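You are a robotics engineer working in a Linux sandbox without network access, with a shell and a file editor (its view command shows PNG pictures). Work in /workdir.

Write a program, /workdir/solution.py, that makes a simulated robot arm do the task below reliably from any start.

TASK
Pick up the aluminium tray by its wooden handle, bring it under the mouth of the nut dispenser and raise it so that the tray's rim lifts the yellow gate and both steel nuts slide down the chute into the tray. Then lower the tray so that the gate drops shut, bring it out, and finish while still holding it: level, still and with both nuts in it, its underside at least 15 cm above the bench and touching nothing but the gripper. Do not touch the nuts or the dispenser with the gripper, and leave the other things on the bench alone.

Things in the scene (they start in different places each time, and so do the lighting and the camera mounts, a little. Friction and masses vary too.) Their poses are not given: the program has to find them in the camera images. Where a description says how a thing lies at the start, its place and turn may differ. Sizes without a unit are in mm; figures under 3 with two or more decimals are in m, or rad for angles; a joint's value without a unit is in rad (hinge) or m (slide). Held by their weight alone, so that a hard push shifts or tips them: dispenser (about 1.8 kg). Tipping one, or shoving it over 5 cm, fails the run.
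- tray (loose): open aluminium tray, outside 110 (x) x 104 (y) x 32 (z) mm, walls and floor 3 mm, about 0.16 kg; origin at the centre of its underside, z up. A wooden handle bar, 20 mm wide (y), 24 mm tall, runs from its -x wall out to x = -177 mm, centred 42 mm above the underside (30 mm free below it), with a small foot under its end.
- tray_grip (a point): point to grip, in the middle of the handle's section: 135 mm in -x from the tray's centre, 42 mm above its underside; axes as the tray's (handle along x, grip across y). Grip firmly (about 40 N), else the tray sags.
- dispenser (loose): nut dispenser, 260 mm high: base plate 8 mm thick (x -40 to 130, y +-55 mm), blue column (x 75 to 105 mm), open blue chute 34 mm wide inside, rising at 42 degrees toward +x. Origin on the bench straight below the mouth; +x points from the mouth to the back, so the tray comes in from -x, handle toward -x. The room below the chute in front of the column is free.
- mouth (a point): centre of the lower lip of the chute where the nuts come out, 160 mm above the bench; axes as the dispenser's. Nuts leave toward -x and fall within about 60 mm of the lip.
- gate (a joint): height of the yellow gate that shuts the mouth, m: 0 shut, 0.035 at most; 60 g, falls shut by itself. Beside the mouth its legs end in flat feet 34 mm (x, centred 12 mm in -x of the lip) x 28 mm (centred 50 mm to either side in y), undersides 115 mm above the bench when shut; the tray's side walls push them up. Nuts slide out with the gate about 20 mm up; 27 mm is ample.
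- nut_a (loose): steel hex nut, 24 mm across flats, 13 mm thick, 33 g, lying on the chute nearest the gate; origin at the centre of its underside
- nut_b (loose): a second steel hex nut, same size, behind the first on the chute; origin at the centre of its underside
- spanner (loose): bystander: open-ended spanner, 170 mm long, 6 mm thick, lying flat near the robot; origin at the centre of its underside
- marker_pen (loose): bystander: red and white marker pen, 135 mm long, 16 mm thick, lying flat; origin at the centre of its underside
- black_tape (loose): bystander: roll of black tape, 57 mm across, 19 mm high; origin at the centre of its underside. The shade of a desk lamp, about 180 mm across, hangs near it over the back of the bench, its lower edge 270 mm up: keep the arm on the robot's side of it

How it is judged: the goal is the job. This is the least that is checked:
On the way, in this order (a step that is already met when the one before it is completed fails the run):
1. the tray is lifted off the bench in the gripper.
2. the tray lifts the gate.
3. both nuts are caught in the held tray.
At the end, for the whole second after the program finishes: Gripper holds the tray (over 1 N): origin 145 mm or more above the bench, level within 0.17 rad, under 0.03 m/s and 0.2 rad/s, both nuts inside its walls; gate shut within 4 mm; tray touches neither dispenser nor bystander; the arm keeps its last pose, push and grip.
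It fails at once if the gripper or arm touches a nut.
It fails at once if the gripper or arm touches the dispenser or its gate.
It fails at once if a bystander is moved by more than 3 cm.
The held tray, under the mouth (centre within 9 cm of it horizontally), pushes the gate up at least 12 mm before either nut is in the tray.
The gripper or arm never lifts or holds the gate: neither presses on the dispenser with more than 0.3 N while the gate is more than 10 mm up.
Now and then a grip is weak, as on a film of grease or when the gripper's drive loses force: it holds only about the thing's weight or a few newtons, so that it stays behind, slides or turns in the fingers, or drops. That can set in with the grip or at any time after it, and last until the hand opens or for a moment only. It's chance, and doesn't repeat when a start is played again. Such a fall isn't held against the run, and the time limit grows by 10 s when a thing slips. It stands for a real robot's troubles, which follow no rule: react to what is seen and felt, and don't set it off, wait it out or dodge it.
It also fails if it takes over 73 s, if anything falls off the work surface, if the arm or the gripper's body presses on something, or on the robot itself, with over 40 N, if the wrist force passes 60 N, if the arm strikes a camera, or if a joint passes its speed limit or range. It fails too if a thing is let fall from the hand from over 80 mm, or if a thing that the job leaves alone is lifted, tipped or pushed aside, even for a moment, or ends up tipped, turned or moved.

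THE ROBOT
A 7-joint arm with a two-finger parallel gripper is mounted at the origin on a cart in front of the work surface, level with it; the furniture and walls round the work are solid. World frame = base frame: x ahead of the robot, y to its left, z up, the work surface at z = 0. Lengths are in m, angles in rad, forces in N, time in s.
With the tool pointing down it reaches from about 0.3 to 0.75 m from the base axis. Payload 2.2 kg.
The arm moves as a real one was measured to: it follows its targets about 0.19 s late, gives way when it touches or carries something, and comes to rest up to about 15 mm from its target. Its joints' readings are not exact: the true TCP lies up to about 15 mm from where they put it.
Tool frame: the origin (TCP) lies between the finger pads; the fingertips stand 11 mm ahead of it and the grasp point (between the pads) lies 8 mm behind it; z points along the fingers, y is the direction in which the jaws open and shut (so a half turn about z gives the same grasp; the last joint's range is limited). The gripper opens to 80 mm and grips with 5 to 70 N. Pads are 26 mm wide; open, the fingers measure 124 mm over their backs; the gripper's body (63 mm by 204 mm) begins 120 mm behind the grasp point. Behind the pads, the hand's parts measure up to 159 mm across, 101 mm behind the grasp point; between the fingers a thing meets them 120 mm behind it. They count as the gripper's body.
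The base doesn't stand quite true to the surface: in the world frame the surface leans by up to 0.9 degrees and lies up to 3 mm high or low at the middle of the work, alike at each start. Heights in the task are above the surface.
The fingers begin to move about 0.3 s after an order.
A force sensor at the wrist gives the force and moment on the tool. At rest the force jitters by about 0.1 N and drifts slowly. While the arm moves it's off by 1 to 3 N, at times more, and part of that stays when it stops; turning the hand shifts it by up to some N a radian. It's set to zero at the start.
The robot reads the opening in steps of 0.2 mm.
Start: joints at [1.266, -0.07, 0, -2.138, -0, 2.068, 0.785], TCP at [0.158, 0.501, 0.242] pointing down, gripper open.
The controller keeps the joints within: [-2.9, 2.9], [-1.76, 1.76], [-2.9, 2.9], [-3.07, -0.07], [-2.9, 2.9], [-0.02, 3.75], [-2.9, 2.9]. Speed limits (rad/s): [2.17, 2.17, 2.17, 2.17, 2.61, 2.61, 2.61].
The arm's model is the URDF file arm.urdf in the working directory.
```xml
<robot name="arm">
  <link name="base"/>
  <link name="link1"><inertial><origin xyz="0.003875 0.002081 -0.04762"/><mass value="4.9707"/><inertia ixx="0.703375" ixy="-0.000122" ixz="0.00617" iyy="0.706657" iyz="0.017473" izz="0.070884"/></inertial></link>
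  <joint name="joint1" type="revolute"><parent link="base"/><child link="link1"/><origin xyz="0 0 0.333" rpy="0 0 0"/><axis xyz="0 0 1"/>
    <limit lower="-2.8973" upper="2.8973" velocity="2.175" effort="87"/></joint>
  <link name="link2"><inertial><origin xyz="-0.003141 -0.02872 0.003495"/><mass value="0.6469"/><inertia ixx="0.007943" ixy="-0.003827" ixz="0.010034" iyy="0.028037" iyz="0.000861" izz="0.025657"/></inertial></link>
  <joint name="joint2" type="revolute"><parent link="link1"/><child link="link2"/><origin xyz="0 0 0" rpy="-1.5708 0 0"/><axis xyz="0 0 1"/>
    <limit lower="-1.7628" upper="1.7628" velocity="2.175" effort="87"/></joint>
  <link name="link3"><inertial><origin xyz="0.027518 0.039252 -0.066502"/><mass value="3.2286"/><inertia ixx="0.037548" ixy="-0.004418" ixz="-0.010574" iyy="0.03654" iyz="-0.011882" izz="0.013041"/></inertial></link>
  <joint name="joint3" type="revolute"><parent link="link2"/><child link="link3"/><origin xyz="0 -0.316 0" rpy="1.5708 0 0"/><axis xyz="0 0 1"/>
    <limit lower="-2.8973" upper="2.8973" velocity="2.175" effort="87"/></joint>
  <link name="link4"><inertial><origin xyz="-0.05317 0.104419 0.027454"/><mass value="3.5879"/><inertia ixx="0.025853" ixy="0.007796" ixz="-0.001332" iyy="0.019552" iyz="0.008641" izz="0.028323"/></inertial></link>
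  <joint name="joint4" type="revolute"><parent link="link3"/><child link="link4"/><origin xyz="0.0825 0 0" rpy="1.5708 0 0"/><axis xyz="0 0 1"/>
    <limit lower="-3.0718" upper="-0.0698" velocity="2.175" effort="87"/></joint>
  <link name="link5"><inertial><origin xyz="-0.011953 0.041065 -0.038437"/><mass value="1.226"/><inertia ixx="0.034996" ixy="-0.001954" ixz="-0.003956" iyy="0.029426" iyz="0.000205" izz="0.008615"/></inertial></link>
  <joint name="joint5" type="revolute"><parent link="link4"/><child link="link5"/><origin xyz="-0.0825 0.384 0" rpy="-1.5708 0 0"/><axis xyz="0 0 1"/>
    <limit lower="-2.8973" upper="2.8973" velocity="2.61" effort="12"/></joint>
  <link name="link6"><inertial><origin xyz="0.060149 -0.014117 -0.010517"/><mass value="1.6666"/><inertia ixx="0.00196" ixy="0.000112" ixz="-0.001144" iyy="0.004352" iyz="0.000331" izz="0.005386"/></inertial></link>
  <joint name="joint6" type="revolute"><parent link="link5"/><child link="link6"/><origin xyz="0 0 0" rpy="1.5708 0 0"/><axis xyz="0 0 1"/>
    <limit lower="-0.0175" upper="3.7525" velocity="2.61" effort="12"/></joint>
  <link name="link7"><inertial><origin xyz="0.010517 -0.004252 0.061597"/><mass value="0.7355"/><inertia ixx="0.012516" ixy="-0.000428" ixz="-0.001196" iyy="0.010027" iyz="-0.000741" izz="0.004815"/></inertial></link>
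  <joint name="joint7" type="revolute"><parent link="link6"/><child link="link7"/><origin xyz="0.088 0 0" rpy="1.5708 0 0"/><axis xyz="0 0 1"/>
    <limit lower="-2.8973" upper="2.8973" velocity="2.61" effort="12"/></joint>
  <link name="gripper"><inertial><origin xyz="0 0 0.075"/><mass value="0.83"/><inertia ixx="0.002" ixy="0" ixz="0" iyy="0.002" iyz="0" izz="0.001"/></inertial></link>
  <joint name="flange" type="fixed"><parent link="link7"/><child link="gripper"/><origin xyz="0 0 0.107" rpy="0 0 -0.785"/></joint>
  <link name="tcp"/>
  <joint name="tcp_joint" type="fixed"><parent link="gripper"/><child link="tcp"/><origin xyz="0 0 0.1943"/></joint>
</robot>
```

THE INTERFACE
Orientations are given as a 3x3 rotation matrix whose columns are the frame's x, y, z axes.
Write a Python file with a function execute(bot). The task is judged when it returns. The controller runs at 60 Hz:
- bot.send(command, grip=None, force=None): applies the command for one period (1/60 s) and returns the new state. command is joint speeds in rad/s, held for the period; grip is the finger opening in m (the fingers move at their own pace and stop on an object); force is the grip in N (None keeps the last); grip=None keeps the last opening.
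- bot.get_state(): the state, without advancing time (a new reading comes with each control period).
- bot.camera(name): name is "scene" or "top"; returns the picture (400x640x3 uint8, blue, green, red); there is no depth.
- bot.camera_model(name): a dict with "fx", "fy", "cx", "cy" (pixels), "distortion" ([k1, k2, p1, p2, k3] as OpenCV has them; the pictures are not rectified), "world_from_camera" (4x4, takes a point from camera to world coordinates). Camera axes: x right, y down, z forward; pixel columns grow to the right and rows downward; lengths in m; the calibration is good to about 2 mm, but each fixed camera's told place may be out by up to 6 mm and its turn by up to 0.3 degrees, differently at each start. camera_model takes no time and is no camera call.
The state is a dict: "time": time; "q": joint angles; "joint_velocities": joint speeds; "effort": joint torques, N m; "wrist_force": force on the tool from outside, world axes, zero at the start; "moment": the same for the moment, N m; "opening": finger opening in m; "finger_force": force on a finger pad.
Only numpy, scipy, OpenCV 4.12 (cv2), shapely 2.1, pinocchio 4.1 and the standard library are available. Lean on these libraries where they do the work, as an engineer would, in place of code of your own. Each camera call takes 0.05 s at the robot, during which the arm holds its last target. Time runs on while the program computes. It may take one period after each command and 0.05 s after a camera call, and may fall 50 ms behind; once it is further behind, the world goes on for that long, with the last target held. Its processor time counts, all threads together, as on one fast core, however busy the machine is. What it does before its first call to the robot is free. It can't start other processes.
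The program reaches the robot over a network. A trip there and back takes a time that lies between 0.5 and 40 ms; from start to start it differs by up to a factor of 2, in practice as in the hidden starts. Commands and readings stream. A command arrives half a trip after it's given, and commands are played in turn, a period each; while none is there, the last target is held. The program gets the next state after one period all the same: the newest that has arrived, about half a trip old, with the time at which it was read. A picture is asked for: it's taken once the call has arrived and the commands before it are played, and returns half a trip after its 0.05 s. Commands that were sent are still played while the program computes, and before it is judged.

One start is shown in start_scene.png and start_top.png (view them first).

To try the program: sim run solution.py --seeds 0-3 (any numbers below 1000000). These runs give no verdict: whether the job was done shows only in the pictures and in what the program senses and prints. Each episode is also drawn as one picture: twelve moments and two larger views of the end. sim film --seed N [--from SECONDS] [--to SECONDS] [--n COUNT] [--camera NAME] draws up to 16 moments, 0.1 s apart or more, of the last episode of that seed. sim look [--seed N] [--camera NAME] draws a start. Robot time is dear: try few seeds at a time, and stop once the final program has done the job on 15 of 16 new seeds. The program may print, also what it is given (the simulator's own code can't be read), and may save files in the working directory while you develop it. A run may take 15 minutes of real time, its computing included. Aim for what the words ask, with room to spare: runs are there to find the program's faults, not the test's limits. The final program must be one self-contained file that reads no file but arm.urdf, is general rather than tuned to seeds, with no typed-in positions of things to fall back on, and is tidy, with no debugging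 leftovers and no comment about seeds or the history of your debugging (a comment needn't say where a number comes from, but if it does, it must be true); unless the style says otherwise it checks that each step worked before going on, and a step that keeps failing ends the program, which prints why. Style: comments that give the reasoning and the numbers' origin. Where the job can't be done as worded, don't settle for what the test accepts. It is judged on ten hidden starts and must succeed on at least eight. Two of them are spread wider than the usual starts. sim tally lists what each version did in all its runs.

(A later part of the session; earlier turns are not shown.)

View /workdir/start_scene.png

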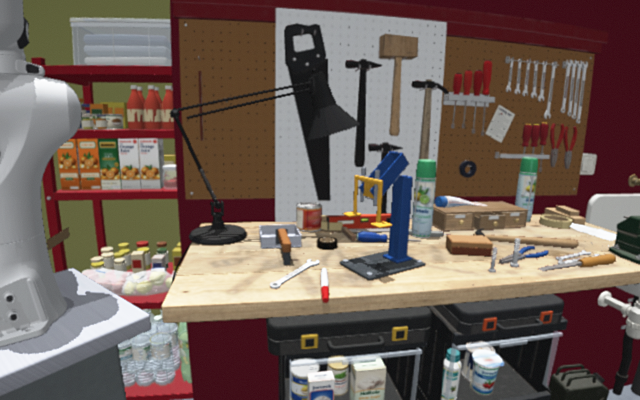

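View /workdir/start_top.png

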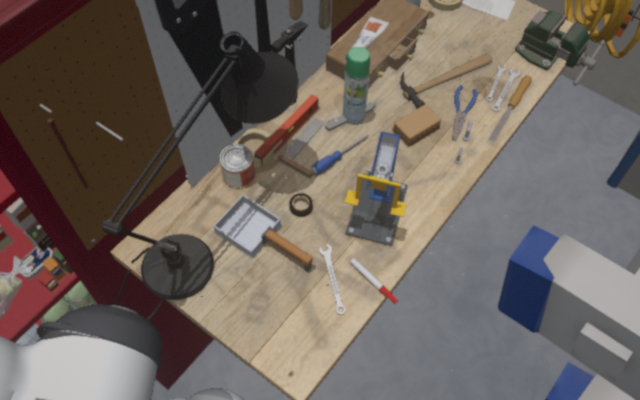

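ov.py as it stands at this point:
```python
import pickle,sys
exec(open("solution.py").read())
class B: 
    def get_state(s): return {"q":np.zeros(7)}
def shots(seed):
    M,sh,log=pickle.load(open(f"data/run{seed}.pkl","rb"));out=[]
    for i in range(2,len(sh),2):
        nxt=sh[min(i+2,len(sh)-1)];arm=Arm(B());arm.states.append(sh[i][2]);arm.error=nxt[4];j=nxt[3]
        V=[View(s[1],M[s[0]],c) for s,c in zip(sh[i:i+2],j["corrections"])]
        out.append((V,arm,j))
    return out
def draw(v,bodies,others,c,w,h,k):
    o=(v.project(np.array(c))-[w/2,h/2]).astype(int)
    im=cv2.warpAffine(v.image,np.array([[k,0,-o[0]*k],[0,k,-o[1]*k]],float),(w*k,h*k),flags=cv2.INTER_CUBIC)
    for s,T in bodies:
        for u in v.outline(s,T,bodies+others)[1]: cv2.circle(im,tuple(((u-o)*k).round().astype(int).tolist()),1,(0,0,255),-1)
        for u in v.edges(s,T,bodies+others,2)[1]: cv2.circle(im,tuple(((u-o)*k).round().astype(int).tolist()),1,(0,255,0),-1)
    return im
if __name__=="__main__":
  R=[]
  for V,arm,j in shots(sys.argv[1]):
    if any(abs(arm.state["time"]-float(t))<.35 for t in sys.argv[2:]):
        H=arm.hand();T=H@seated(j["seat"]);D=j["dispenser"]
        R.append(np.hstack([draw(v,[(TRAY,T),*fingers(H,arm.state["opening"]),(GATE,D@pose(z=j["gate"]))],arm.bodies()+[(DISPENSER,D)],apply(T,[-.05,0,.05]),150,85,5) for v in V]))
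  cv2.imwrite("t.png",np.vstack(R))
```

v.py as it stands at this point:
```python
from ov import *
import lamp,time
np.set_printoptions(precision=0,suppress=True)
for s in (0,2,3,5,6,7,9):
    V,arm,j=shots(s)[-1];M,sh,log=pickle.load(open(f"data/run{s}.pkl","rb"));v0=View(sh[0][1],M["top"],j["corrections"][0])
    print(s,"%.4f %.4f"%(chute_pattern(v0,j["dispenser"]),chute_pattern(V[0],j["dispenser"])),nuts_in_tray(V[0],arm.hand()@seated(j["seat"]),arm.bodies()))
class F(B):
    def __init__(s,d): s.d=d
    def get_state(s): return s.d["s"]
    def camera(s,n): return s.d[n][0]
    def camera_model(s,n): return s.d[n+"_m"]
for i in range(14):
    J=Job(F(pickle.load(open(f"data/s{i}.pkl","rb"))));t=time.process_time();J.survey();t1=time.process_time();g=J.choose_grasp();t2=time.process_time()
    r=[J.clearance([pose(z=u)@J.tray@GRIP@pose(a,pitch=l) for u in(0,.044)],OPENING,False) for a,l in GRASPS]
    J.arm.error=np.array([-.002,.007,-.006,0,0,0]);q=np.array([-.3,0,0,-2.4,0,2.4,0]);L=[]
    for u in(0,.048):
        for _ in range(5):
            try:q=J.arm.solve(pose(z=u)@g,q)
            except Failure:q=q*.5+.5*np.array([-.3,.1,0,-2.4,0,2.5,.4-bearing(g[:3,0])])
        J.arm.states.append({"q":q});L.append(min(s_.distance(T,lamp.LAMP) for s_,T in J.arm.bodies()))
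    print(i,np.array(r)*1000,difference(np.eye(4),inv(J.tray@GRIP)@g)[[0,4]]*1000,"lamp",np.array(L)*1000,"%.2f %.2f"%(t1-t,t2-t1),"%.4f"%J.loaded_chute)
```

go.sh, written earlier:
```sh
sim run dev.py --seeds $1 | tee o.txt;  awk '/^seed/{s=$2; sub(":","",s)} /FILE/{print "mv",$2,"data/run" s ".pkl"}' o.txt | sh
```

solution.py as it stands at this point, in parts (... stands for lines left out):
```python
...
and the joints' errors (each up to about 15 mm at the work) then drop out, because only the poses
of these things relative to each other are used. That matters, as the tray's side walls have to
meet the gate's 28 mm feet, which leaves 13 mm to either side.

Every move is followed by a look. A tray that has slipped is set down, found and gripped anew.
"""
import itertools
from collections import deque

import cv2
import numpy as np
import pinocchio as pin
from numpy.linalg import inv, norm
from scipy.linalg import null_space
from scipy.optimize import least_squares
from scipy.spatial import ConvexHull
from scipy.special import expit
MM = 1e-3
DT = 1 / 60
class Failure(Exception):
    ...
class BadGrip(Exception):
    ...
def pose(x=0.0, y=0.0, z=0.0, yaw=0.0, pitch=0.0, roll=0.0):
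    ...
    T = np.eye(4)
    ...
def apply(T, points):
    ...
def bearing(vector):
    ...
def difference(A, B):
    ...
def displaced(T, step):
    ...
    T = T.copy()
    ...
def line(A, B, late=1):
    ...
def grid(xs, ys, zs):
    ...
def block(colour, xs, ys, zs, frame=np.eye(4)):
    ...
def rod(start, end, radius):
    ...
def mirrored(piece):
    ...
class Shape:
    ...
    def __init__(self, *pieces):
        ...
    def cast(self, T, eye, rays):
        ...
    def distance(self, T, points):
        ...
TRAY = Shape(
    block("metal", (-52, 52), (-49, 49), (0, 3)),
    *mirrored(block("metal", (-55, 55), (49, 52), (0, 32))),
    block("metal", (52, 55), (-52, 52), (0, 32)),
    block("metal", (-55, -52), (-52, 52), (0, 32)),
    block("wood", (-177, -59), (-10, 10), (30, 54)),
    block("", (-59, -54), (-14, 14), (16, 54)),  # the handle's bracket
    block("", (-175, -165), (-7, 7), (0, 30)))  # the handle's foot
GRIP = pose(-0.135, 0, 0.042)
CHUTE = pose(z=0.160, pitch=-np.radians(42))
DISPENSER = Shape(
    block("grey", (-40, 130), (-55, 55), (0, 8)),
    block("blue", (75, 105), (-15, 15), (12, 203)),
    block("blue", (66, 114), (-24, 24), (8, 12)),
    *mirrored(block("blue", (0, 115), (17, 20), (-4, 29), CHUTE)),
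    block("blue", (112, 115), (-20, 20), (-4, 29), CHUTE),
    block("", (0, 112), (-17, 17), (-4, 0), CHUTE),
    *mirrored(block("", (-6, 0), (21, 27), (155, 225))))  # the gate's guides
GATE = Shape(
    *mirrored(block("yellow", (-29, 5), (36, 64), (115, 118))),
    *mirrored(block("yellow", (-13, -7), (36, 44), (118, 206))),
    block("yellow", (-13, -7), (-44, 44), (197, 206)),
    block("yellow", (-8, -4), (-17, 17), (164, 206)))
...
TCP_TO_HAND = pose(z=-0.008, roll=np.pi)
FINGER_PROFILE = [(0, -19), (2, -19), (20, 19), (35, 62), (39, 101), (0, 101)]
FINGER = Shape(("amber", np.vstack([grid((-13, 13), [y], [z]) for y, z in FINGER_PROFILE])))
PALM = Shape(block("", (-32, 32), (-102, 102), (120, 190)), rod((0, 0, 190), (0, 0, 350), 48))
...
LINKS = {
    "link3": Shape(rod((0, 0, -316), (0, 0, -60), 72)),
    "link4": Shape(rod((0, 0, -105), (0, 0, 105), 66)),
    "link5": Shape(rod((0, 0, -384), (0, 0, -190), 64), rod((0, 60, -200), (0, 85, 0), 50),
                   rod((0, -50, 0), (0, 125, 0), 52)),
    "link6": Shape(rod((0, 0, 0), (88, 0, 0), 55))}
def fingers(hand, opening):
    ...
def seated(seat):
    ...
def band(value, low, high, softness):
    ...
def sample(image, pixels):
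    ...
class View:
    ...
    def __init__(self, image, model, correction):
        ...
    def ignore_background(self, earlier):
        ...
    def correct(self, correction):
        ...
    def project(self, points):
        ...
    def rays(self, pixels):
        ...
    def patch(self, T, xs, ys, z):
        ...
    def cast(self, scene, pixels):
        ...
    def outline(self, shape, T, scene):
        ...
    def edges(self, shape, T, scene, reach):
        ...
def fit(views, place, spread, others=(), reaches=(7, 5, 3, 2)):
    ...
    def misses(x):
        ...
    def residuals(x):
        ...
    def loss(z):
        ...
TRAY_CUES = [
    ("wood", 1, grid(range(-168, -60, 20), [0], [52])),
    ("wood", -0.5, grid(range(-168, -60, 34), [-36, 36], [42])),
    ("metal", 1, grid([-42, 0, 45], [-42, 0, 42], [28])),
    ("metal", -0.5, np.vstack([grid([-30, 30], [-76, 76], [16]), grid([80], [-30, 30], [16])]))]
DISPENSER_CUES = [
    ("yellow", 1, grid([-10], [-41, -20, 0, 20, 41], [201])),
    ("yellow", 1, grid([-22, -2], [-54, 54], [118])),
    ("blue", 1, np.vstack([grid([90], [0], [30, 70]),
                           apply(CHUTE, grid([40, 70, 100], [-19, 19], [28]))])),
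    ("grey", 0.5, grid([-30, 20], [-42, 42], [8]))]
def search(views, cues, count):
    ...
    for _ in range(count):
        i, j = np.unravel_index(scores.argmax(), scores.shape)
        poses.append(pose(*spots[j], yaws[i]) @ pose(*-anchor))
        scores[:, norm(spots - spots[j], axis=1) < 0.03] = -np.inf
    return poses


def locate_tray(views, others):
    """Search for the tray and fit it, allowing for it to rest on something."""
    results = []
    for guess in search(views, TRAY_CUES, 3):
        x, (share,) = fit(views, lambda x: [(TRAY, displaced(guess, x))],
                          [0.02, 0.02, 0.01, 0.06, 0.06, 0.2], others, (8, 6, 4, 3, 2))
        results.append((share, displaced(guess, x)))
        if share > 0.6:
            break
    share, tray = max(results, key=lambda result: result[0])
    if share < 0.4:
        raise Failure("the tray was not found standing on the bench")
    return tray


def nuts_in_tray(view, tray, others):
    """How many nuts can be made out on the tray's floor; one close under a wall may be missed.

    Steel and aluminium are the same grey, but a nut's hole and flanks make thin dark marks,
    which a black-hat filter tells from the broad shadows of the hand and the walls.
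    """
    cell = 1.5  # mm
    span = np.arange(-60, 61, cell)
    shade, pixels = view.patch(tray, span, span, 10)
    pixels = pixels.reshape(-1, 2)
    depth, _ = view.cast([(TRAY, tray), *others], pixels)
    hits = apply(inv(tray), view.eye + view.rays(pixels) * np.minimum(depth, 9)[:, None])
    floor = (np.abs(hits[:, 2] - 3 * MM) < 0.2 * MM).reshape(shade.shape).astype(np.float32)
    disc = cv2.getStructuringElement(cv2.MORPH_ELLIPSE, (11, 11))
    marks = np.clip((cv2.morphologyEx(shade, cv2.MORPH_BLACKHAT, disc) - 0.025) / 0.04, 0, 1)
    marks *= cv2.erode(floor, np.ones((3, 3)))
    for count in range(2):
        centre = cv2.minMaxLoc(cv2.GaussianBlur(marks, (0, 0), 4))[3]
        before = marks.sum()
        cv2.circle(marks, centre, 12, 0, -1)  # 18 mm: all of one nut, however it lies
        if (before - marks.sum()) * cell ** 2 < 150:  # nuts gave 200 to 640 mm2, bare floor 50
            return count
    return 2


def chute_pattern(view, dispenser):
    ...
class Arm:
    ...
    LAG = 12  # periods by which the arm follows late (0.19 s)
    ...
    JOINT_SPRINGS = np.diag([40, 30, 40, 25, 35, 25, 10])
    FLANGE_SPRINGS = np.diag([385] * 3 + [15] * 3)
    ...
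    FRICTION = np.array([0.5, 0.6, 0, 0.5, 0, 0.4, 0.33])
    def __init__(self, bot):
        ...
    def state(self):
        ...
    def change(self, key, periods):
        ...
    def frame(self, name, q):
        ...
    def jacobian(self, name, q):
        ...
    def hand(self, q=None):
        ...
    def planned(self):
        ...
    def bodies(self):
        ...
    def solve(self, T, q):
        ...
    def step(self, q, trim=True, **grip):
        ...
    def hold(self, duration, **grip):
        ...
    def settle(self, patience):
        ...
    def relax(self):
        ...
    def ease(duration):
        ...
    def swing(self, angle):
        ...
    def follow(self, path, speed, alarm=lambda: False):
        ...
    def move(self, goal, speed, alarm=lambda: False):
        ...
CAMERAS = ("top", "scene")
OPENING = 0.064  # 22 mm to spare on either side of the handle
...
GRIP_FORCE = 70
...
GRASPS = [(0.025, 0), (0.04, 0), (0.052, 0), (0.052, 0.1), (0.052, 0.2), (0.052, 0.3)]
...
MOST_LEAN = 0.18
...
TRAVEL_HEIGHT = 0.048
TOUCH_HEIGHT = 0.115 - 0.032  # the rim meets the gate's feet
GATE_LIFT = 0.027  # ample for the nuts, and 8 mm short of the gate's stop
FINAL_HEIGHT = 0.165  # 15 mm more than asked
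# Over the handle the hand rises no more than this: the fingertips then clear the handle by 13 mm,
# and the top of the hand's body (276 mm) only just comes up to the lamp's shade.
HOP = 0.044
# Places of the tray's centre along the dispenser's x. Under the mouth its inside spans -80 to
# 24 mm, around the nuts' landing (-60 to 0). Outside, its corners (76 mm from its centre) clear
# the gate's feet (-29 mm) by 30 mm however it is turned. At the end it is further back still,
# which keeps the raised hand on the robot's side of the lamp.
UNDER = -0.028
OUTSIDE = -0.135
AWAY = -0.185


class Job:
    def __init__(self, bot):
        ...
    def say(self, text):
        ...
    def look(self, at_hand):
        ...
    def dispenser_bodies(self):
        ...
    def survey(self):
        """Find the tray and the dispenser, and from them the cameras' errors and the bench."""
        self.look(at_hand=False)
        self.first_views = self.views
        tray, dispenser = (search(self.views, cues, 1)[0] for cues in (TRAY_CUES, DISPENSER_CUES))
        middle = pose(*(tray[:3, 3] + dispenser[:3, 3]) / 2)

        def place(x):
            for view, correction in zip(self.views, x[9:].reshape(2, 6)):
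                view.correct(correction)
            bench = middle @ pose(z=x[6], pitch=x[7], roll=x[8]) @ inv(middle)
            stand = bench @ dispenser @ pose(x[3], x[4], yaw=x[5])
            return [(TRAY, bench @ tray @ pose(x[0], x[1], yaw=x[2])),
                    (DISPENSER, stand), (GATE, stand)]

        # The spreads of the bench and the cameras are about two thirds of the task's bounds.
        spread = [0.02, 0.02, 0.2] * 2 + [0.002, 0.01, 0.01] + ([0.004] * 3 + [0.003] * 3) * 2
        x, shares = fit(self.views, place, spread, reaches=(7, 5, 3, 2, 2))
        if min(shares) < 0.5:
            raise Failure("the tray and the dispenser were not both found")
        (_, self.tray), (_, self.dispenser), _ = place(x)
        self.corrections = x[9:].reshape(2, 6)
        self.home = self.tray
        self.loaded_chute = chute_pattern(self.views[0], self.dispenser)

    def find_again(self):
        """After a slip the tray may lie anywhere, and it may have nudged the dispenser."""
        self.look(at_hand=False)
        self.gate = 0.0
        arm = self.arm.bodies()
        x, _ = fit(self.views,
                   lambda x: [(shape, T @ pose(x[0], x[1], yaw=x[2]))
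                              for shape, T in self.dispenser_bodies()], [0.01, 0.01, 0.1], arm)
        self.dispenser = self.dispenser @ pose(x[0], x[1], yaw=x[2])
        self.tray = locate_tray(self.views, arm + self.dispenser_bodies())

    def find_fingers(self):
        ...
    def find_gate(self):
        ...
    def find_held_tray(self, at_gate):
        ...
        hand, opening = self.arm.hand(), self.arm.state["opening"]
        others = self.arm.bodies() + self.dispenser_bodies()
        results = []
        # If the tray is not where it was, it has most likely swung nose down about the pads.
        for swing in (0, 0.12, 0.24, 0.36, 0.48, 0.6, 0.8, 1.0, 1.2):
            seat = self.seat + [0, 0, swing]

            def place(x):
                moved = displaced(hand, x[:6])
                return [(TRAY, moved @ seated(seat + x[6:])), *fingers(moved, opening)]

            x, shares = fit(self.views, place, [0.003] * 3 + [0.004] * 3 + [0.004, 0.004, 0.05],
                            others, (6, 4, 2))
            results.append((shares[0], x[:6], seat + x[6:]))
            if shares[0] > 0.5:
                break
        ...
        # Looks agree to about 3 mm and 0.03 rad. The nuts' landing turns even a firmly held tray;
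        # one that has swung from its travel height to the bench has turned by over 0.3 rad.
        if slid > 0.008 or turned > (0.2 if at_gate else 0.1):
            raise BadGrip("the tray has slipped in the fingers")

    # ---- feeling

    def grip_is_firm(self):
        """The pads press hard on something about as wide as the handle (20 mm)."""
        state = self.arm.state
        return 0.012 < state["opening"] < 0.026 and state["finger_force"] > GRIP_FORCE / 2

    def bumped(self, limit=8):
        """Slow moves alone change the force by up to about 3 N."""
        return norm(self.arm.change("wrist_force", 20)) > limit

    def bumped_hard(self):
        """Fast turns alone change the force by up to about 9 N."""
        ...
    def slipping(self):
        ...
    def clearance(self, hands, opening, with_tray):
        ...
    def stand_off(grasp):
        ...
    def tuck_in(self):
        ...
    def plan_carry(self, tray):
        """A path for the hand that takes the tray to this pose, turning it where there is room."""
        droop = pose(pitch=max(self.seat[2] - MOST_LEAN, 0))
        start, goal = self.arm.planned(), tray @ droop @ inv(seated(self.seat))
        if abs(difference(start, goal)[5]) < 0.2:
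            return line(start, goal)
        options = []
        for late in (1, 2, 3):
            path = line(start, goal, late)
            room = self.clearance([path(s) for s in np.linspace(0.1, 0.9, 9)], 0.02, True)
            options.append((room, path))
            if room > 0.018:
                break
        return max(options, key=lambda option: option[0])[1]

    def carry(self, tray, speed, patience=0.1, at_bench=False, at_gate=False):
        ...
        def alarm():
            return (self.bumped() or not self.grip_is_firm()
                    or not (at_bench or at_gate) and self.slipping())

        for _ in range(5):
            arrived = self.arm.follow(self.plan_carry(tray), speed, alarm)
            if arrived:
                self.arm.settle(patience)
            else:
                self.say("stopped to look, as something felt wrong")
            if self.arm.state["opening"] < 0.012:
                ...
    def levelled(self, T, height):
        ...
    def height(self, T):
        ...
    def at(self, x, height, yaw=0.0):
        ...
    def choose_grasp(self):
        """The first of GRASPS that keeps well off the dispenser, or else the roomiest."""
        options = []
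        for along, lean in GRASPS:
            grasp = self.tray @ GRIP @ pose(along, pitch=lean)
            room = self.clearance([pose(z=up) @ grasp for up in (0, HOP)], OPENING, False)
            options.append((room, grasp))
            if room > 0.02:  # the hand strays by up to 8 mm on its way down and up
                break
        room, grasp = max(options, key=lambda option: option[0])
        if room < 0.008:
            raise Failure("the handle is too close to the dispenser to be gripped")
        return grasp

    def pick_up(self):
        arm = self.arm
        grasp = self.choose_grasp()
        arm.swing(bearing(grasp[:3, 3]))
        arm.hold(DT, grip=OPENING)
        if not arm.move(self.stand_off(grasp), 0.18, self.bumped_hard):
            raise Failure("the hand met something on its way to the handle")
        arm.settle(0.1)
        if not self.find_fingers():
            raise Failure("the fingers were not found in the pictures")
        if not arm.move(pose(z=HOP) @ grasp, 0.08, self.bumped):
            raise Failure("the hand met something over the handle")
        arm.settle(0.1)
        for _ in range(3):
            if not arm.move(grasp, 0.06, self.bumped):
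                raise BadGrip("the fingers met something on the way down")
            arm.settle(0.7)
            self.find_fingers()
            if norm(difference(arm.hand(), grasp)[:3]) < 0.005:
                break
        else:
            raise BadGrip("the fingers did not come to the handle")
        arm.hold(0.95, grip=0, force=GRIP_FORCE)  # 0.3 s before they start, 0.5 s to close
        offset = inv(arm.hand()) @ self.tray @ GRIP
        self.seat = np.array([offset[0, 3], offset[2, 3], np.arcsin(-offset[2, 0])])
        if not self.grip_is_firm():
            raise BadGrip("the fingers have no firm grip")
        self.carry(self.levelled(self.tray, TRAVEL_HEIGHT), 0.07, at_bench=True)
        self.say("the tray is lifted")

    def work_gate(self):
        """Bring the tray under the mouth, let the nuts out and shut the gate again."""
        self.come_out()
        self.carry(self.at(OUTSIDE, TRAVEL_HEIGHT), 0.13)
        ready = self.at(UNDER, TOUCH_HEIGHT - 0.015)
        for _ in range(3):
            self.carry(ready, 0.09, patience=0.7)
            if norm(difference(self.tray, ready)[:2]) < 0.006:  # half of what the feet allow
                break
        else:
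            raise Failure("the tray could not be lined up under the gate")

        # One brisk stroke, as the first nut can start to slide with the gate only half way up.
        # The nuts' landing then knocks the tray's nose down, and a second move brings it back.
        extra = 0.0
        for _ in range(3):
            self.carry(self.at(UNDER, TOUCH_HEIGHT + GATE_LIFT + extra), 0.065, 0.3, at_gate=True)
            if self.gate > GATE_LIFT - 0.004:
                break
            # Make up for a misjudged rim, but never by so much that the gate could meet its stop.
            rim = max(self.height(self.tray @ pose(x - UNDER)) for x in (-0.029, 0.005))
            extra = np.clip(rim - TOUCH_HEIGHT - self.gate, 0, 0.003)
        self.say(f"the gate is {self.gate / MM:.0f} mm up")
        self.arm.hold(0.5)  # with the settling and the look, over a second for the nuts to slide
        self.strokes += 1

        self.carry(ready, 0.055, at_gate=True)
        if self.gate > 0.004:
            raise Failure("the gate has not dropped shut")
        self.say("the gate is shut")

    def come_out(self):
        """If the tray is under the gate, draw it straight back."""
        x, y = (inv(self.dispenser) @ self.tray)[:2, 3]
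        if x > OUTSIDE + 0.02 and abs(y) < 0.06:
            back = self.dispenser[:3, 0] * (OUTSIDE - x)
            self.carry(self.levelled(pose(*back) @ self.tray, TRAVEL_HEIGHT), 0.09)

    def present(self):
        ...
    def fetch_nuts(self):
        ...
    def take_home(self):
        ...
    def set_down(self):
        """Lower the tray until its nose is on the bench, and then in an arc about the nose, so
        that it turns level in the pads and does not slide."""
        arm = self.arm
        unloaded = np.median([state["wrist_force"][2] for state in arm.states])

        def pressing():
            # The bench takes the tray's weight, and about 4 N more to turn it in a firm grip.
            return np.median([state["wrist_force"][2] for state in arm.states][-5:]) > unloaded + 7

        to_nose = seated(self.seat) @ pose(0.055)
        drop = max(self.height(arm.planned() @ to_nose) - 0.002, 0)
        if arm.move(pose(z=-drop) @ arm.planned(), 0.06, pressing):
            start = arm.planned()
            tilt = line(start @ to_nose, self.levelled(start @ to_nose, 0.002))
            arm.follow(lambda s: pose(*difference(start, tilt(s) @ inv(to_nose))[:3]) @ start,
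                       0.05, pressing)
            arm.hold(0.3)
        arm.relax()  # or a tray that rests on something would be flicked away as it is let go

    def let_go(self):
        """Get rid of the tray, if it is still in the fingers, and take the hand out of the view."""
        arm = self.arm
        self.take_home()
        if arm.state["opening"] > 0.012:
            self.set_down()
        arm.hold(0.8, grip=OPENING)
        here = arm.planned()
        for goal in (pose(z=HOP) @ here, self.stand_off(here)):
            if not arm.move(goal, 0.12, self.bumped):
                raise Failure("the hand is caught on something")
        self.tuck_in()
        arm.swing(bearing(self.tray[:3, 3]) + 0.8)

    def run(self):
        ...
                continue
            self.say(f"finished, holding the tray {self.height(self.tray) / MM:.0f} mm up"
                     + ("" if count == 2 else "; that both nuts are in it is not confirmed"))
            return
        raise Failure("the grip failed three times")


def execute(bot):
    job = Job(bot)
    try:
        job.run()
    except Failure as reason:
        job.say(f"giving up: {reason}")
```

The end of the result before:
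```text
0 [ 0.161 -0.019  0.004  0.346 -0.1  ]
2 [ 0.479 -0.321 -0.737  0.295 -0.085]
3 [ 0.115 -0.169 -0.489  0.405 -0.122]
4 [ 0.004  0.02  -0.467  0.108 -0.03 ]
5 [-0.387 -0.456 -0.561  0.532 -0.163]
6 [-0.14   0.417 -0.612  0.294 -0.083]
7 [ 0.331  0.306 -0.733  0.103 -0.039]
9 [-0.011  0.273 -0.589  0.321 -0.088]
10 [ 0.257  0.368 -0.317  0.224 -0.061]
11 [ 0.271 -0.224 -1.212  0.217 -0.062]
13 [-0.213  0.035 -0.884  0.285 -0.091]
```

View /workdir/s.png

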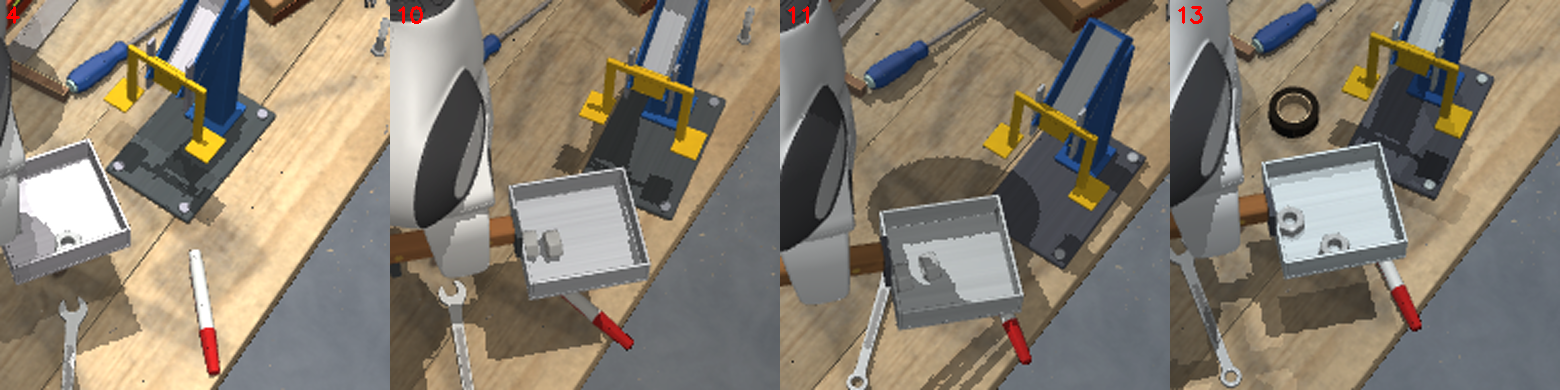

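```bash
cd /workdir; cat > v.py <<'E'
from ov import *
R=[]
for s in (4,11):
  S=shots(s)
  for c in (0,1):
    r=[]
    for V,arm,j in S[-4:]:
        T=arm.hand()@seated(j["seat"]);im=draw(V[c],[],[],apply(T,[0,0,.01]),76,70,5)
        g=cv2.createCLAHE(6,(3,3)).apply(cv2.cvtColor(im,cv2.COLOR_BGR2GRAY));r.append(g)
    R.append(np.hstack(r))
cv2.imwrite("t.png",np.vstack(R))
E
python3 v.py
```

View /workdir/t.png

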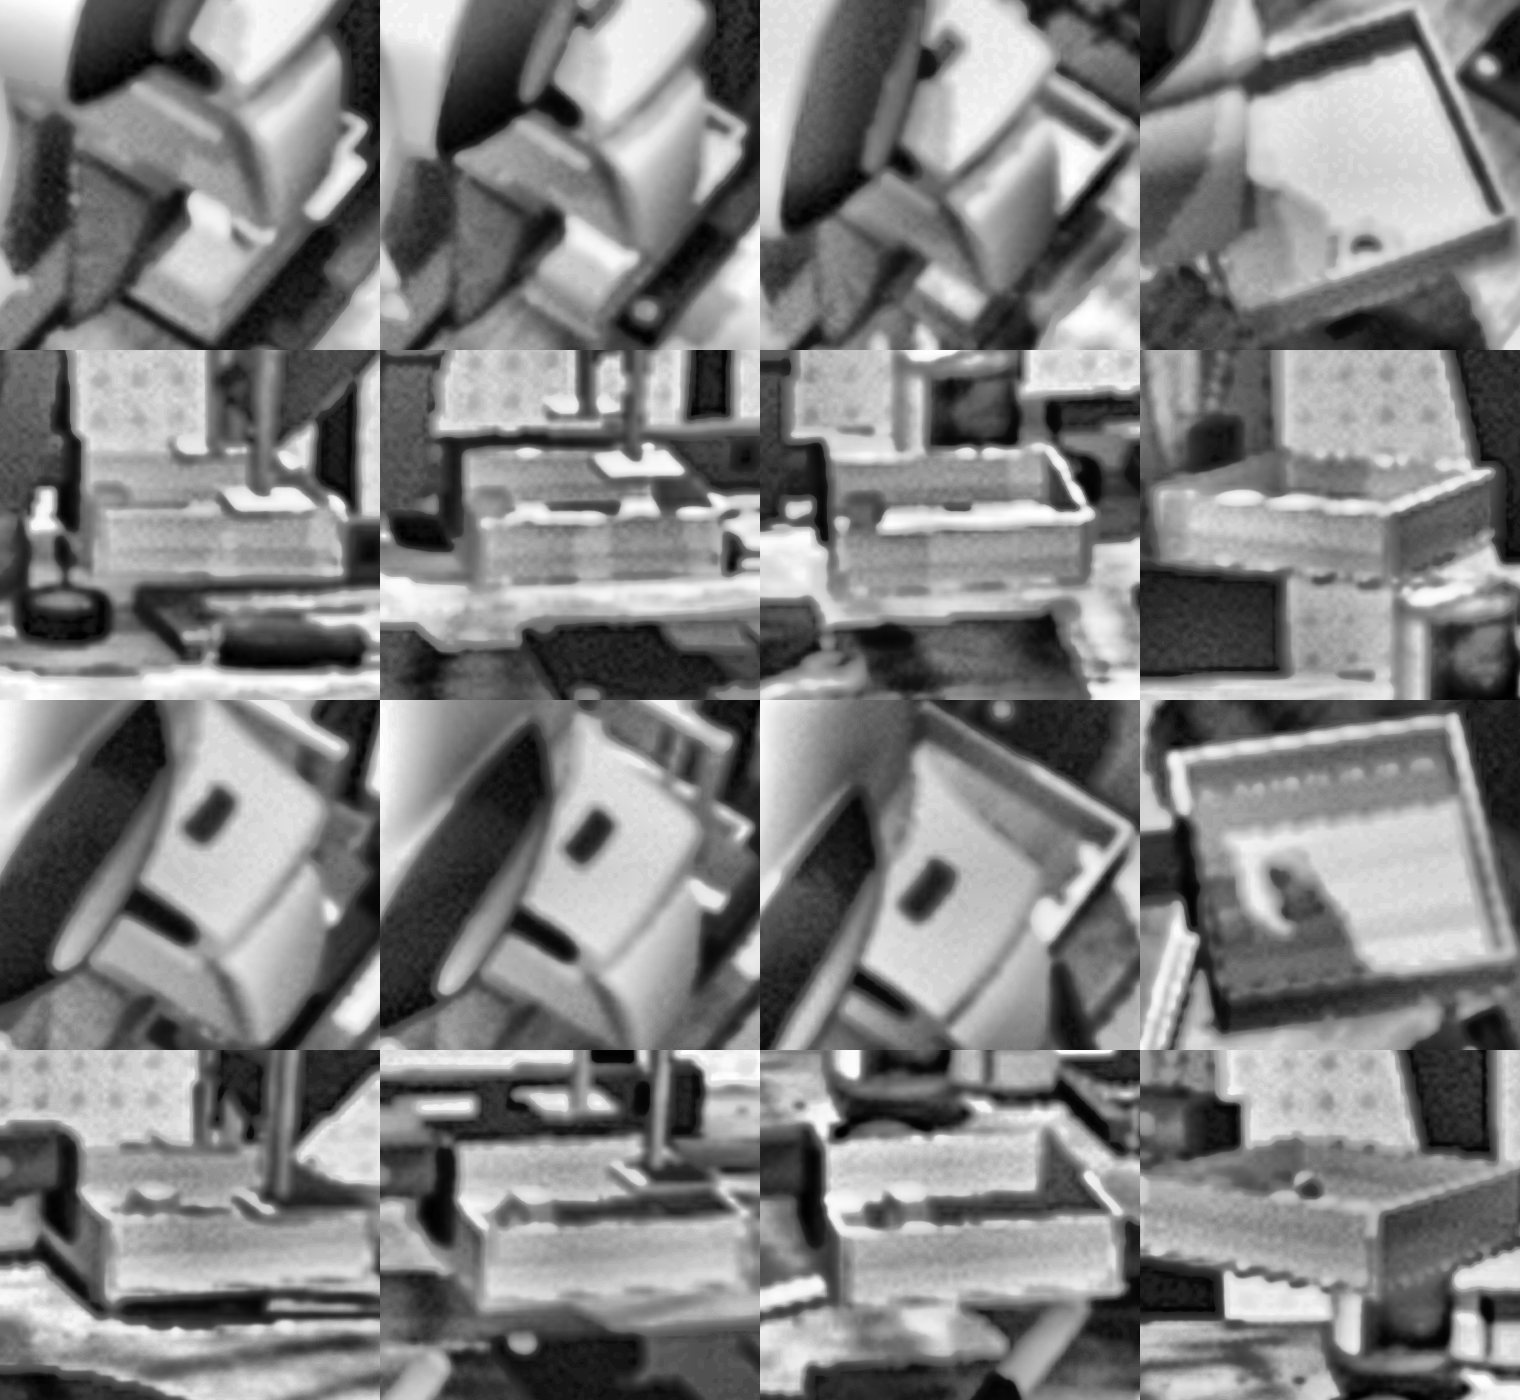

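```bash
cd /workdir; sim tally | tail -3; sed -i 's/^UNDER = -0.028/UNDER = -0.033/; s/spans -80 to/spans -85 to/; s/^# 24 mm, around/# 19 mm, around/' solution.py
cat > inj.sh <<'E'
# usage: inj.sh seed delay duration : development only, lowers the commanded force once
cat solution.py rec.py > dev.py
cat >> dev.py <<X
_send=Rec.send; S={"t0":None,"on":False,"done":False}
def send(s,c,**k):
    t=s.job.arm.state["time"]
    if k.get("grip")==0 and S["t0"] is None: S["t0"]=t
    if S["t0"] and not S["done"]:
        if not S["on"] and t>S["t0"]+$2: S["on"]=t; print("   INJECT",t)
        if S["on"]:
            if t>S["on"]+$3 or k.get("grip"): S["done"]=True; k["force"]=70
            else: k["force"]=5
    return _send(s,c,**k)
Rec.send=send
X
sh go.sh $1 | cut -c1-165 | grep -v "drawn\|FILE\|^1 run" | sed 's/err \[[^]]*\] //'
E
sh inj.sh 8 6.2 99; sh inj.sh 12 4.0 0.15; sim tally | tail -3
```

```text
version 6, dev.py: 6 runs, on seeds 4-9; peak wrist force 12 N, highest fall 924 mm, largest shift of a thing to be left alone 1176 mm
version 7, dev.py: 4 runs, on seeds 4,10-11,13; peak wrist force 3 N, highest fall 32 mm, largest shift of a thing to be left alone 0 mm
The program as it stands hasn't run.
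seed 8: ran (70.47 s, 2.37 s of it while the program computed)
  peaks (forces smoothed over 0.04 s; joint_speed as a share of its limit): {'wrist_N': 8.72, 'joint_speed': 0.59}
  printed:
       grasp [25.  0.  0.  0. -0. -0.]
       13.0 q 0.71 seat [-23.4   2.5   8. ] tray [-138.1  226.2   50.4] [   0.     6.7 1392. ] gate 0.0
     13.0 s  the tray is lifted
       15.6 q 0.76 seat [-24.3   1.6   7. ] tray [-136.7   -2.3   49.3] [  1.3  -1.5 -10.6] gate 0.0
       INJECT 16.5417
     17.2 s  stopped to look, as something felt wrong
       17.2 q 0.74 seat [-25.4   2.9  66.3] tray [-82.   -1.7  54.8] [ 2.  50.8  1.3] gate 0.0
     17.2 s  the fingers have lost their force: gripping anew
       again [-76.3   7.1  19.2] [-152.9  -96.2   62.6] disp moved [-0.1  0.1 -0.   0.  -0.  -1.5]
       grasp [25. -0.  0.  0. -0.  0.]
     35.0 s  stopped to look, as something felt wrong
       35.0 q 0.85 seat [-27.1   0.2  -5.3] tray [-76.1   8.4  19.5] [-150.3 -105.1   64.3] gate 0.0
     35.0 s  the fingers have lost their force: gripping anew
       again [-80.1  25.9  14.1] [-189.3  -71.8  225.6] disp moved [ 0.   0.   0.  -0.   0.   0.6]
       grasp [25.  0. -0.  0.  0. -0.]
       52.9 q 0.84 seat [-26.8   2.4  10.4] tray [-82.3  25.9  48.6] [ -2.3   9.8 228.7] gate 0.0
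     52.9 s  the tray is lifted
       54.5 q 0.81 seat [-26.9   1.9   6.4] tray [-138.   26.   50.] [ -1.3  -7.6 229. ] gate 0.0
       55.8 q 0.73 seat [-26.7   1.2   5.5] tray [-136.     0.2   49.1] [ 2.2 -7.4 -8.9] gate 0.0
       58.6 q 0.75 seat [-26.9   2.5   5.4] tray [-30.5   0.2  67.1] [ 6.5  2.9 -3.1] gate 0.0
       60.4 q 0.73 seat [-27.5   3.5 111.3] tray [-40.9   0.7  99.7] [ -0.1 103.3  -0.5] gate 16.3
       61.8 q 0.67 seat [-25.5   4.2 126.8] tray [-33.5  -0.6 110.4] [-8.2 13.2  3.7] gate 29.6
     61.8 s  the gate is 30 mm up
       64.2 q 0.77 seat [-26.5   4.8 115.1] tray [-32.4  -1.2  68.4] [  0.4 -12.5  -1.6] gate 0.1
     64.2 s  the gate is shut
       66.3 q 0.78 seat [-26.8   3.8 108.4] tray [-137.8   -0.4   49.6] [ -0.2 -11.1  -2.2] gate 0.1
       68.9 q 0.83 seat [-26.5   3.3 114.8] tray [-188.1   -1.7  166.8] [    2.1     6.9 -1014.1] gate 0.1
     68.9 s  nuts made out in the tray: 2; the chute looks empty
     68.9 s  finished, holding the tray 167 mm up
seed 12: ran (31.42 s, 1.27 s of it while the program computed)
  peaks (forces smoothed over 0.04 s; joint_speed as a share of its limit): {'wrist_N': 2.89, 'joint_speed': 0.63}
  printed:
       grasp [25. -0. -0. -0. -0.  0.]
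       12.9 q 0.77 seat [-22.9  -2.1  -4.1] tray [-217.2  132.1   50.3] [   1.5   -8.  1668.7] gate 0.0
     12.9 s  the tray is lifted
       INJECT 14.2917
     15.0 s  stopped to look, as something felt wrong
       15.0 q 0.86 seat [-24.8  -0.9  32.7] tray [-153.8   86.    40.1] [  9.5  39.3 751.1] gate 0.0
       16.9 q 0.77 seat [-25.   -0.4  32.4] tray [-135.7   -1.4   48.2] [ 10.    1.8 -17. ] gate 0.0
       19.7 q 0.80 seat [-25.5  -0.1  38.5] tray [-30.9  -0.1  65.3] [-0.2 10.3  0.6] gate 0.0
       21.5 q 0.80 seat [-25.5   0.2  93. ] tray [-38.8  -0.5 104.3] [ 0.5 54.8  1.3] gate 22.5
       22.9 q 0.66 seat [-25.1   1.4 106.3] tray [-34.3   0.5 109.5] [ 0.6 12.2  0.7] gate 29.5
     22.9 s  the gate is 30 mm up
       25.2 q 0.71 seat [-25.2   1.2  89.9] tray [-31.9   0.5  68.5] [  1.1 -16.5   0.5] gate -0.0
     25.2 s  the gate is shut
       27.5 q 0.80 seat [-25.2   0.9  82.4] tray [-137.8    0.2   50.3] [  1.1 -11.9   0.3] gate -0.0
       29.9 q 0.87 seat [-24.6   0.4  83.6] tray [-186.3   -3.5  166.6] [   1.6   -0.1 -789.9] gate -0.0
     29.9 s  nuts made out in the tray: 2; the chute looks empty
     29.9 s  finished, holding the tray 167 mm up
version 8, dev.py: 1 runs, on seeds 8; peak wrist force 9 N, highest fall 32 mm, largest shift of a thing to be left alone 10 mm
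version 9, dev.py: 1 runs, on seeds 12; peak wrist force 3 N, highest fall 24 mm, largest shift of a thing to be left alone 0 mm
The program as it stands hasn't run.
```

```bash
cd /workdir; python3 - <<'E'
s=open("solution.py").read()
def rep(a,b,n=1):
    global s
    assert s.count(a)==n,(a,s.count(a)); s=s.replace(a,b)
def between(a,b,new):
    global s
    i=s.index(a);j=s.index(b,i);s=s[:i]+new+s[j:]
between("def locate_tray(","def nuts_in_tray",'''def fit_standing_tray(views, guess, others):
    """Fit a tray that may rest on something. Returns the share of outline found, and its pose."""
    x, (share,) = fit(views, lambda x: [(TRAY, displaced(guess, x))],
                      [0.015, 0.015, 0.008, 0.06, 0.06, 0.15], others, (8, 6, 4, 3, 2))
    return share, displaced(guess, x)


''')
between("        tray, dispenser = (search","        def place(x):\n            for view, corr",'''        dispenser, = search(self.views, DISPENSER_CUES, 1)

''')
rep('''            bench = middle @ pose(z=x[6]''','''            middle = pose(*(tray[:3, 3] + dispenser[:3, 3]) / 2)
            bench = middle @ pose(z=x[6]''')
rep('''        x, shares = fit(self.views, place, spread, reaches=(7, 5, 3, 2, 2))
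        if min(shares) < 0.5:
''','''        for tray in search(self.views, TRAY_CUES, 3):  # other tools have wooden handles too
            x, shares = fit(self.views, place, spread, reaches=(7, 5, 3, 2, 2))
            if min(shares) > 0.5:
                break
        else:
''')
rep('''        self.tray = locate_tray(self.views, arm + self.dispenser_bodies())
''','''        share, self.tray = max((fit_standing_tray(self.views, guess, arm + self.dispenser_bodies())
                                for guess in search(self.views, TRAY_CUES, 3)), key=itemgetter(0))
        if share < 0.4:
            raise Failure("the tray was not found standing on the bench")

    def find_tray_between_fingers(self):
        """True if the tray that was just set down still has its handle between the open fingers."""
        self.look(at_hand=False)
        hand = self.arm.hand()
        others = self.arm.bodies() + fingers(hand, OPENING) + self.dispenser_bodies()
        share, self.tray = fit_standing_tray(self.views, self.tray, others)
        offset = inv(self.tray @ GRIP) @ hand
        askew = norm(offset[[0, 2], 1])
        return share > 0.6 and abs(offset[1, 3]) < 0.01 and askew < 0.12
''')
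s=s.replace("key=lambda result: result[0]","key=itemgetter(0)").replace("key=lambda option: option[0]","key=itemgetter(0)")
rep("from collections import deque\n","from collections import deque\nfrom operator import itemgetter\n")
between("    def grip_is_firm","    def bumped(",'''    def has_handle(self):
        """The fingers have stopped on something about as wide as the handle (20 mm)."""
        return 0.012 < self.arm.state["opening"] < 0.026

    def grip_is_firm(self):
        return self.has_handle() and self.arm.state["finger_force"] > GRIP_FORCE / 2

''')
rep('if self.arm.state["opening"] < 0.012:','if not self.has_handle():')
between("    def pick_up(self):","        arm.swing(bearing(grasp",'''    def approach(self):
        """Bring the open hand from its tucked-in pose to just above the handle."""
        arm = self.arm
        grasp = self.choose_grasp()
''')
rep('''        arm.settle(0.1)
        for _ in range(3):
            if not arm.move(grasp''','''        arm.settle(0.1)

    def pick_up(self):
        arm = self.arm
        grasp = self.choose_grasp()
        for _ in range(3):
            if not arm.move(grasp''')
between("        # One brisk stroke","    def come_out",'''        for _ in range(2):  # a gate that stays up has a nut under it, which a second lift frees
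            self.lift_gate()
            self.carry(ready, 0.055, at_gate=True)
            if self.gate < 0.003:
                self.say("the gate is shut")
                return
        raise Failure("the gate does not drop shut")

    def lift_gate(self):
        """One brisk stroke, as the first nut can start to slide with the gate only half way up.

        The nuts' landing may knock the tray's nose down; a second move then brings it back.
        """
        extra = 0.0
        for _ in range(3):
            self.carry(self.at(UNDER, TOUCH_HEIGHT + GATE_LIFT + extra), 0.065, 0.3, at_gate=True)
            if self.gate > GATE_LIFT - 0.004:
                break
            # Make up for a misjudged rim, but never by so much that the gate could meet its stop.
            under_feet = max(self.height(self.tray @ pose(x - UNDER)) for x in (-0.029, 0.005))
            extra = np.clip(under_feet - TOUCH_HEIGHT - self.gate, 0, 0.003)
        self.say(f"the gate is {self.gate / MM:.0f} mm up")
        self.arm.hold(0.5)  # with the settling and the look, over a second for the nuts to slide
        self.strokes += 1

''')
rep('''        drop = max(self.height(arm.planned() @ to_nose) - 0.002, 0)
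''','''        nose = arm.planned() @ to_nose
        self.tray = self.levelled(nose, 0) @ pose(-0.055)
        drop = max(self.height(nose) - 0.002, 0)
''')
between("    def let_go(self):","def execute",'''    def recover(self):
        """Let go of the tray and get the open hand back to its handle."""
        arm = self.arm
        self.take_home()
        was_held = self.has_handle()
        if was_held:
            self.set_down()
        arm.hold(0.9, grip=OPENING)
        if was_held and self.find_tray_between_fingers():
            return
        here = arm.planned()
        for goal in (pose(z=HOP) @ here, self.stand_off(here)):
            if not arm.move(goal, 0.12, self.bumped):
                raise Failure("the hand is caught on something")
        self.tuck_in()
        arm.swing(bearing(here[:3, 3]) + 0.9)  # out of the top camera's way
        self.find_again()
        self.approach()

    def run(self):
        self.survey()
        self.tuck_in()
        self.approach()
        for tries_left in (3, 2, 1, 0):  # the time allows no more grips than this
            try:
                self.pick_up()
                count = self.fetch_nuts()
                break
            except BadGrip as reason:
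                if not tries_left:
                    if self.has_handle():
                        self.set_down()
                    raise Failure(f"the grip keeps failing ({reason})") from None
                self.say(f"{reason}: gripping anew")
                self.recover()
        self.say(f"finished, holding the tray {self.height(self.tray) / MM:.0f} mm up"
                 + ("" if count == 2 else "; that both nuts are in it is not confirmed"))


''')
open("solution.py","w").write(s)
s=open("inj.sh").read()
s=s.replace('S["done"]=True; k["force"]=70','S["done"]=True; k["force"]=70; k.setdefault("grip",0)').replace('else: k["force"]=5','else: k["force"]=5; k["grip"]=$4')
open("inj.sh","w").write(s)
E
sh inj.sh 1 4.3 99 0.0202; sh inj.sh 2 13.3 0.12 0.03; sim tally | tail -3
```

```text
seed 1: ran (47.76 s, 2.12 s of it while the program computed)
  peaks (forces smoothed over 0.04 s; joint_speed as a share of its limit): {'wrist_N': 19.18, 'joint_speed': 0.58}
  printed:
       grasp [25. -0.  0. -0.  0. -0.]
       grasp [25. -0.  0. -0.  0. -0.]
       12.8 q 0.76 seat [-23.5   2.3   7.6] tray [-74.  206.2  50.6] [  2.    2.8 895.5] gate 0.0
     12.8 s  the tray is lifted
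       INJECT 14.5083
     15.2 s  stopped to look, as something felt wrong
       15.2 q 0.14 seat [-23.5   2.3   7.6] tray [-74.  206.2  50.6] [  2.    2.8 895.5] gate 0.0
     15.2 s  the tray is not to be seen in the hand: gripping anew
       again [-137.9   14.3    9.3] [-127.7  -48.6   17.8] disp moved [-0.   0.   0.   0.   0.  -0.3]
       grasp [25.  0.  0.  0.  0.  0.]
       grasp [25.  0.  0.  0.  0.  0.]
       33.1 q 0.82 seat [-26.4   1.7   2.6] tray [-136.7   15.2   49.3] [ 0.4  0.2 20.9] gate 0.0
     33.1 s  the tray is lifted
       34.3 q 0.89 seat [-26.3   1.5   5.9] tray [-135.5    0.3   47.9] [ 2.7  2.6 -2.9] gate 0.0
       37.0 q 0.84 seat [-25.9   2.5   5.4] tray [-30.1   0.5  66. ] [ 5.8  1.9 -3.4] gate 0.0
       38.9 q 0.71 seat [-25.8   2.3  62.1] tray [-37.6   0.3 105.7] [-0.5 54.5 -0.3] gate 23.7
     38.9 s  the gate is 24 mm up
       41.2 q 0.85 seat [-26.1   3.3  60.5] tray [-32.6  -3.1  65. ] [-10.7   3.    5.6] gate 0.1
     41.2 s  the gate is shut
       43.4 q 0.85 seat [-26.2   3.1  66.1] tray [-138.3   -2.4   49.7] [-0.8  0.7  4.9] gate 0.1
       46.2 q 0.87 seat [-26.3   1.6  62.9] tray [-186.6   -1.2  165.3] [   -0.2    -1.9 -1209.4] gate 0.1
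     46.2 s  nuts made out in the tray: 2; the chute looks empty
     46.2 s  finished, holding the tray 165 mm up
seed 2: ran (51.51 s, 1.86 s of it while the program computed)
  peaks (forces smoothed over 0.04 s; joint_speed as a share of its limit): {'wrist_N': 2.68, 'joint_speed': 0.59}
  printed:
       grasp [25.  0.  0.  0. -0. -0.]
       grasp [25.  0.  0.  0. -0. -0.]
       12.9 q 0.80 seat [-24.8   2.4   2.2] tray [-166.4  127.7   51.9] [   0.8   -1.2 1520. ] gate 0.0
     12.9 s  the tray is lifted
       15.7 q 0.93 seat [-23.7   1.4   5.8] tray [-135.4   -2.4   48.5] [  4.4   6.  -12.7] gate 0.0
       18.5 q 0.88 seat [-23.6   1.    8. ] tray [-30.6   1.9  64.8] [-0.6  5.8  2.4] gate 0.0
       20.4 q 0.86 seat [-23.8   1.4  58.9] tray [-36.8   0.2 106.3] [ 1.8 49.1  1.3] gate 23.7
     20.4 s  the gate is 24 mm up
       22.6 q 0.85 seat [-23.7   2.2  54.1] tray [-31.2   0.6  65.9] [-0.3 -2.6 -3.9] gate 0.4
     22.6 s  the gate is shut
       INJECT 23.6
     24.3 s  stopped to look, as something felt wrong
     24.3 s  the tray is out of the fingers: gripping anew
       again [-101.     9.5   12. ] [-155.2  -59.2   95.6] disp moved [-0.1  0.  -0.  -0.  -0.   0.1]
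       grasp [25.  0.  0.  0. -0.  0.]
       grasp [25.  0.  0.  0. -0.  0.]
     39.0 s  stopped to look, as something felt wrong
       39.0 q 0.86 seat [-25.5   2.3   5.1] tray [-100.3   10.5   11.9] [-151.1  -58.4   94.7] gate 0.0
     39.0 s  the fingers have lost their force: gripping anew
       grasp [25. -0.  0. -0.  0.  0.]
       46.1 q 0.91 seat [-24.5   0.4  13.4] tray [-100.1    6.9   46.8] [ 1.1 17.2 95.9] gate 0.0
     46.1 s  the tray is lifted
       47.5 q 0.83 seat [-25.1   0.8   7.6] tray [-138.8    7.5   50.4] [ 8.8 -6.3 90.8] gate 0.0
       49.9 q 0.87 seat [-23.7  -1.4  14.9] tray [-185.8   -2.9  165.2] [   2.2    6.7 -525.7] gate 0.0
     49.9 s  nuts made out in the tray: 2; the chute looks empty
     49.9 s  finished, holding the tray 165 mm up
version 10, dev.py: 1 runs, on seeds 1; peak wrist force 19 N, highest fall 32 mm, largest shift of a thing to be left alone 4 mm
version 11, dev.py: 1 runs, on seeds 2; peak wrist force 3 N, highest fall 23 mm, largest shift of a thing to be left alone 7 mm
The program as it stands hasn't run.
```

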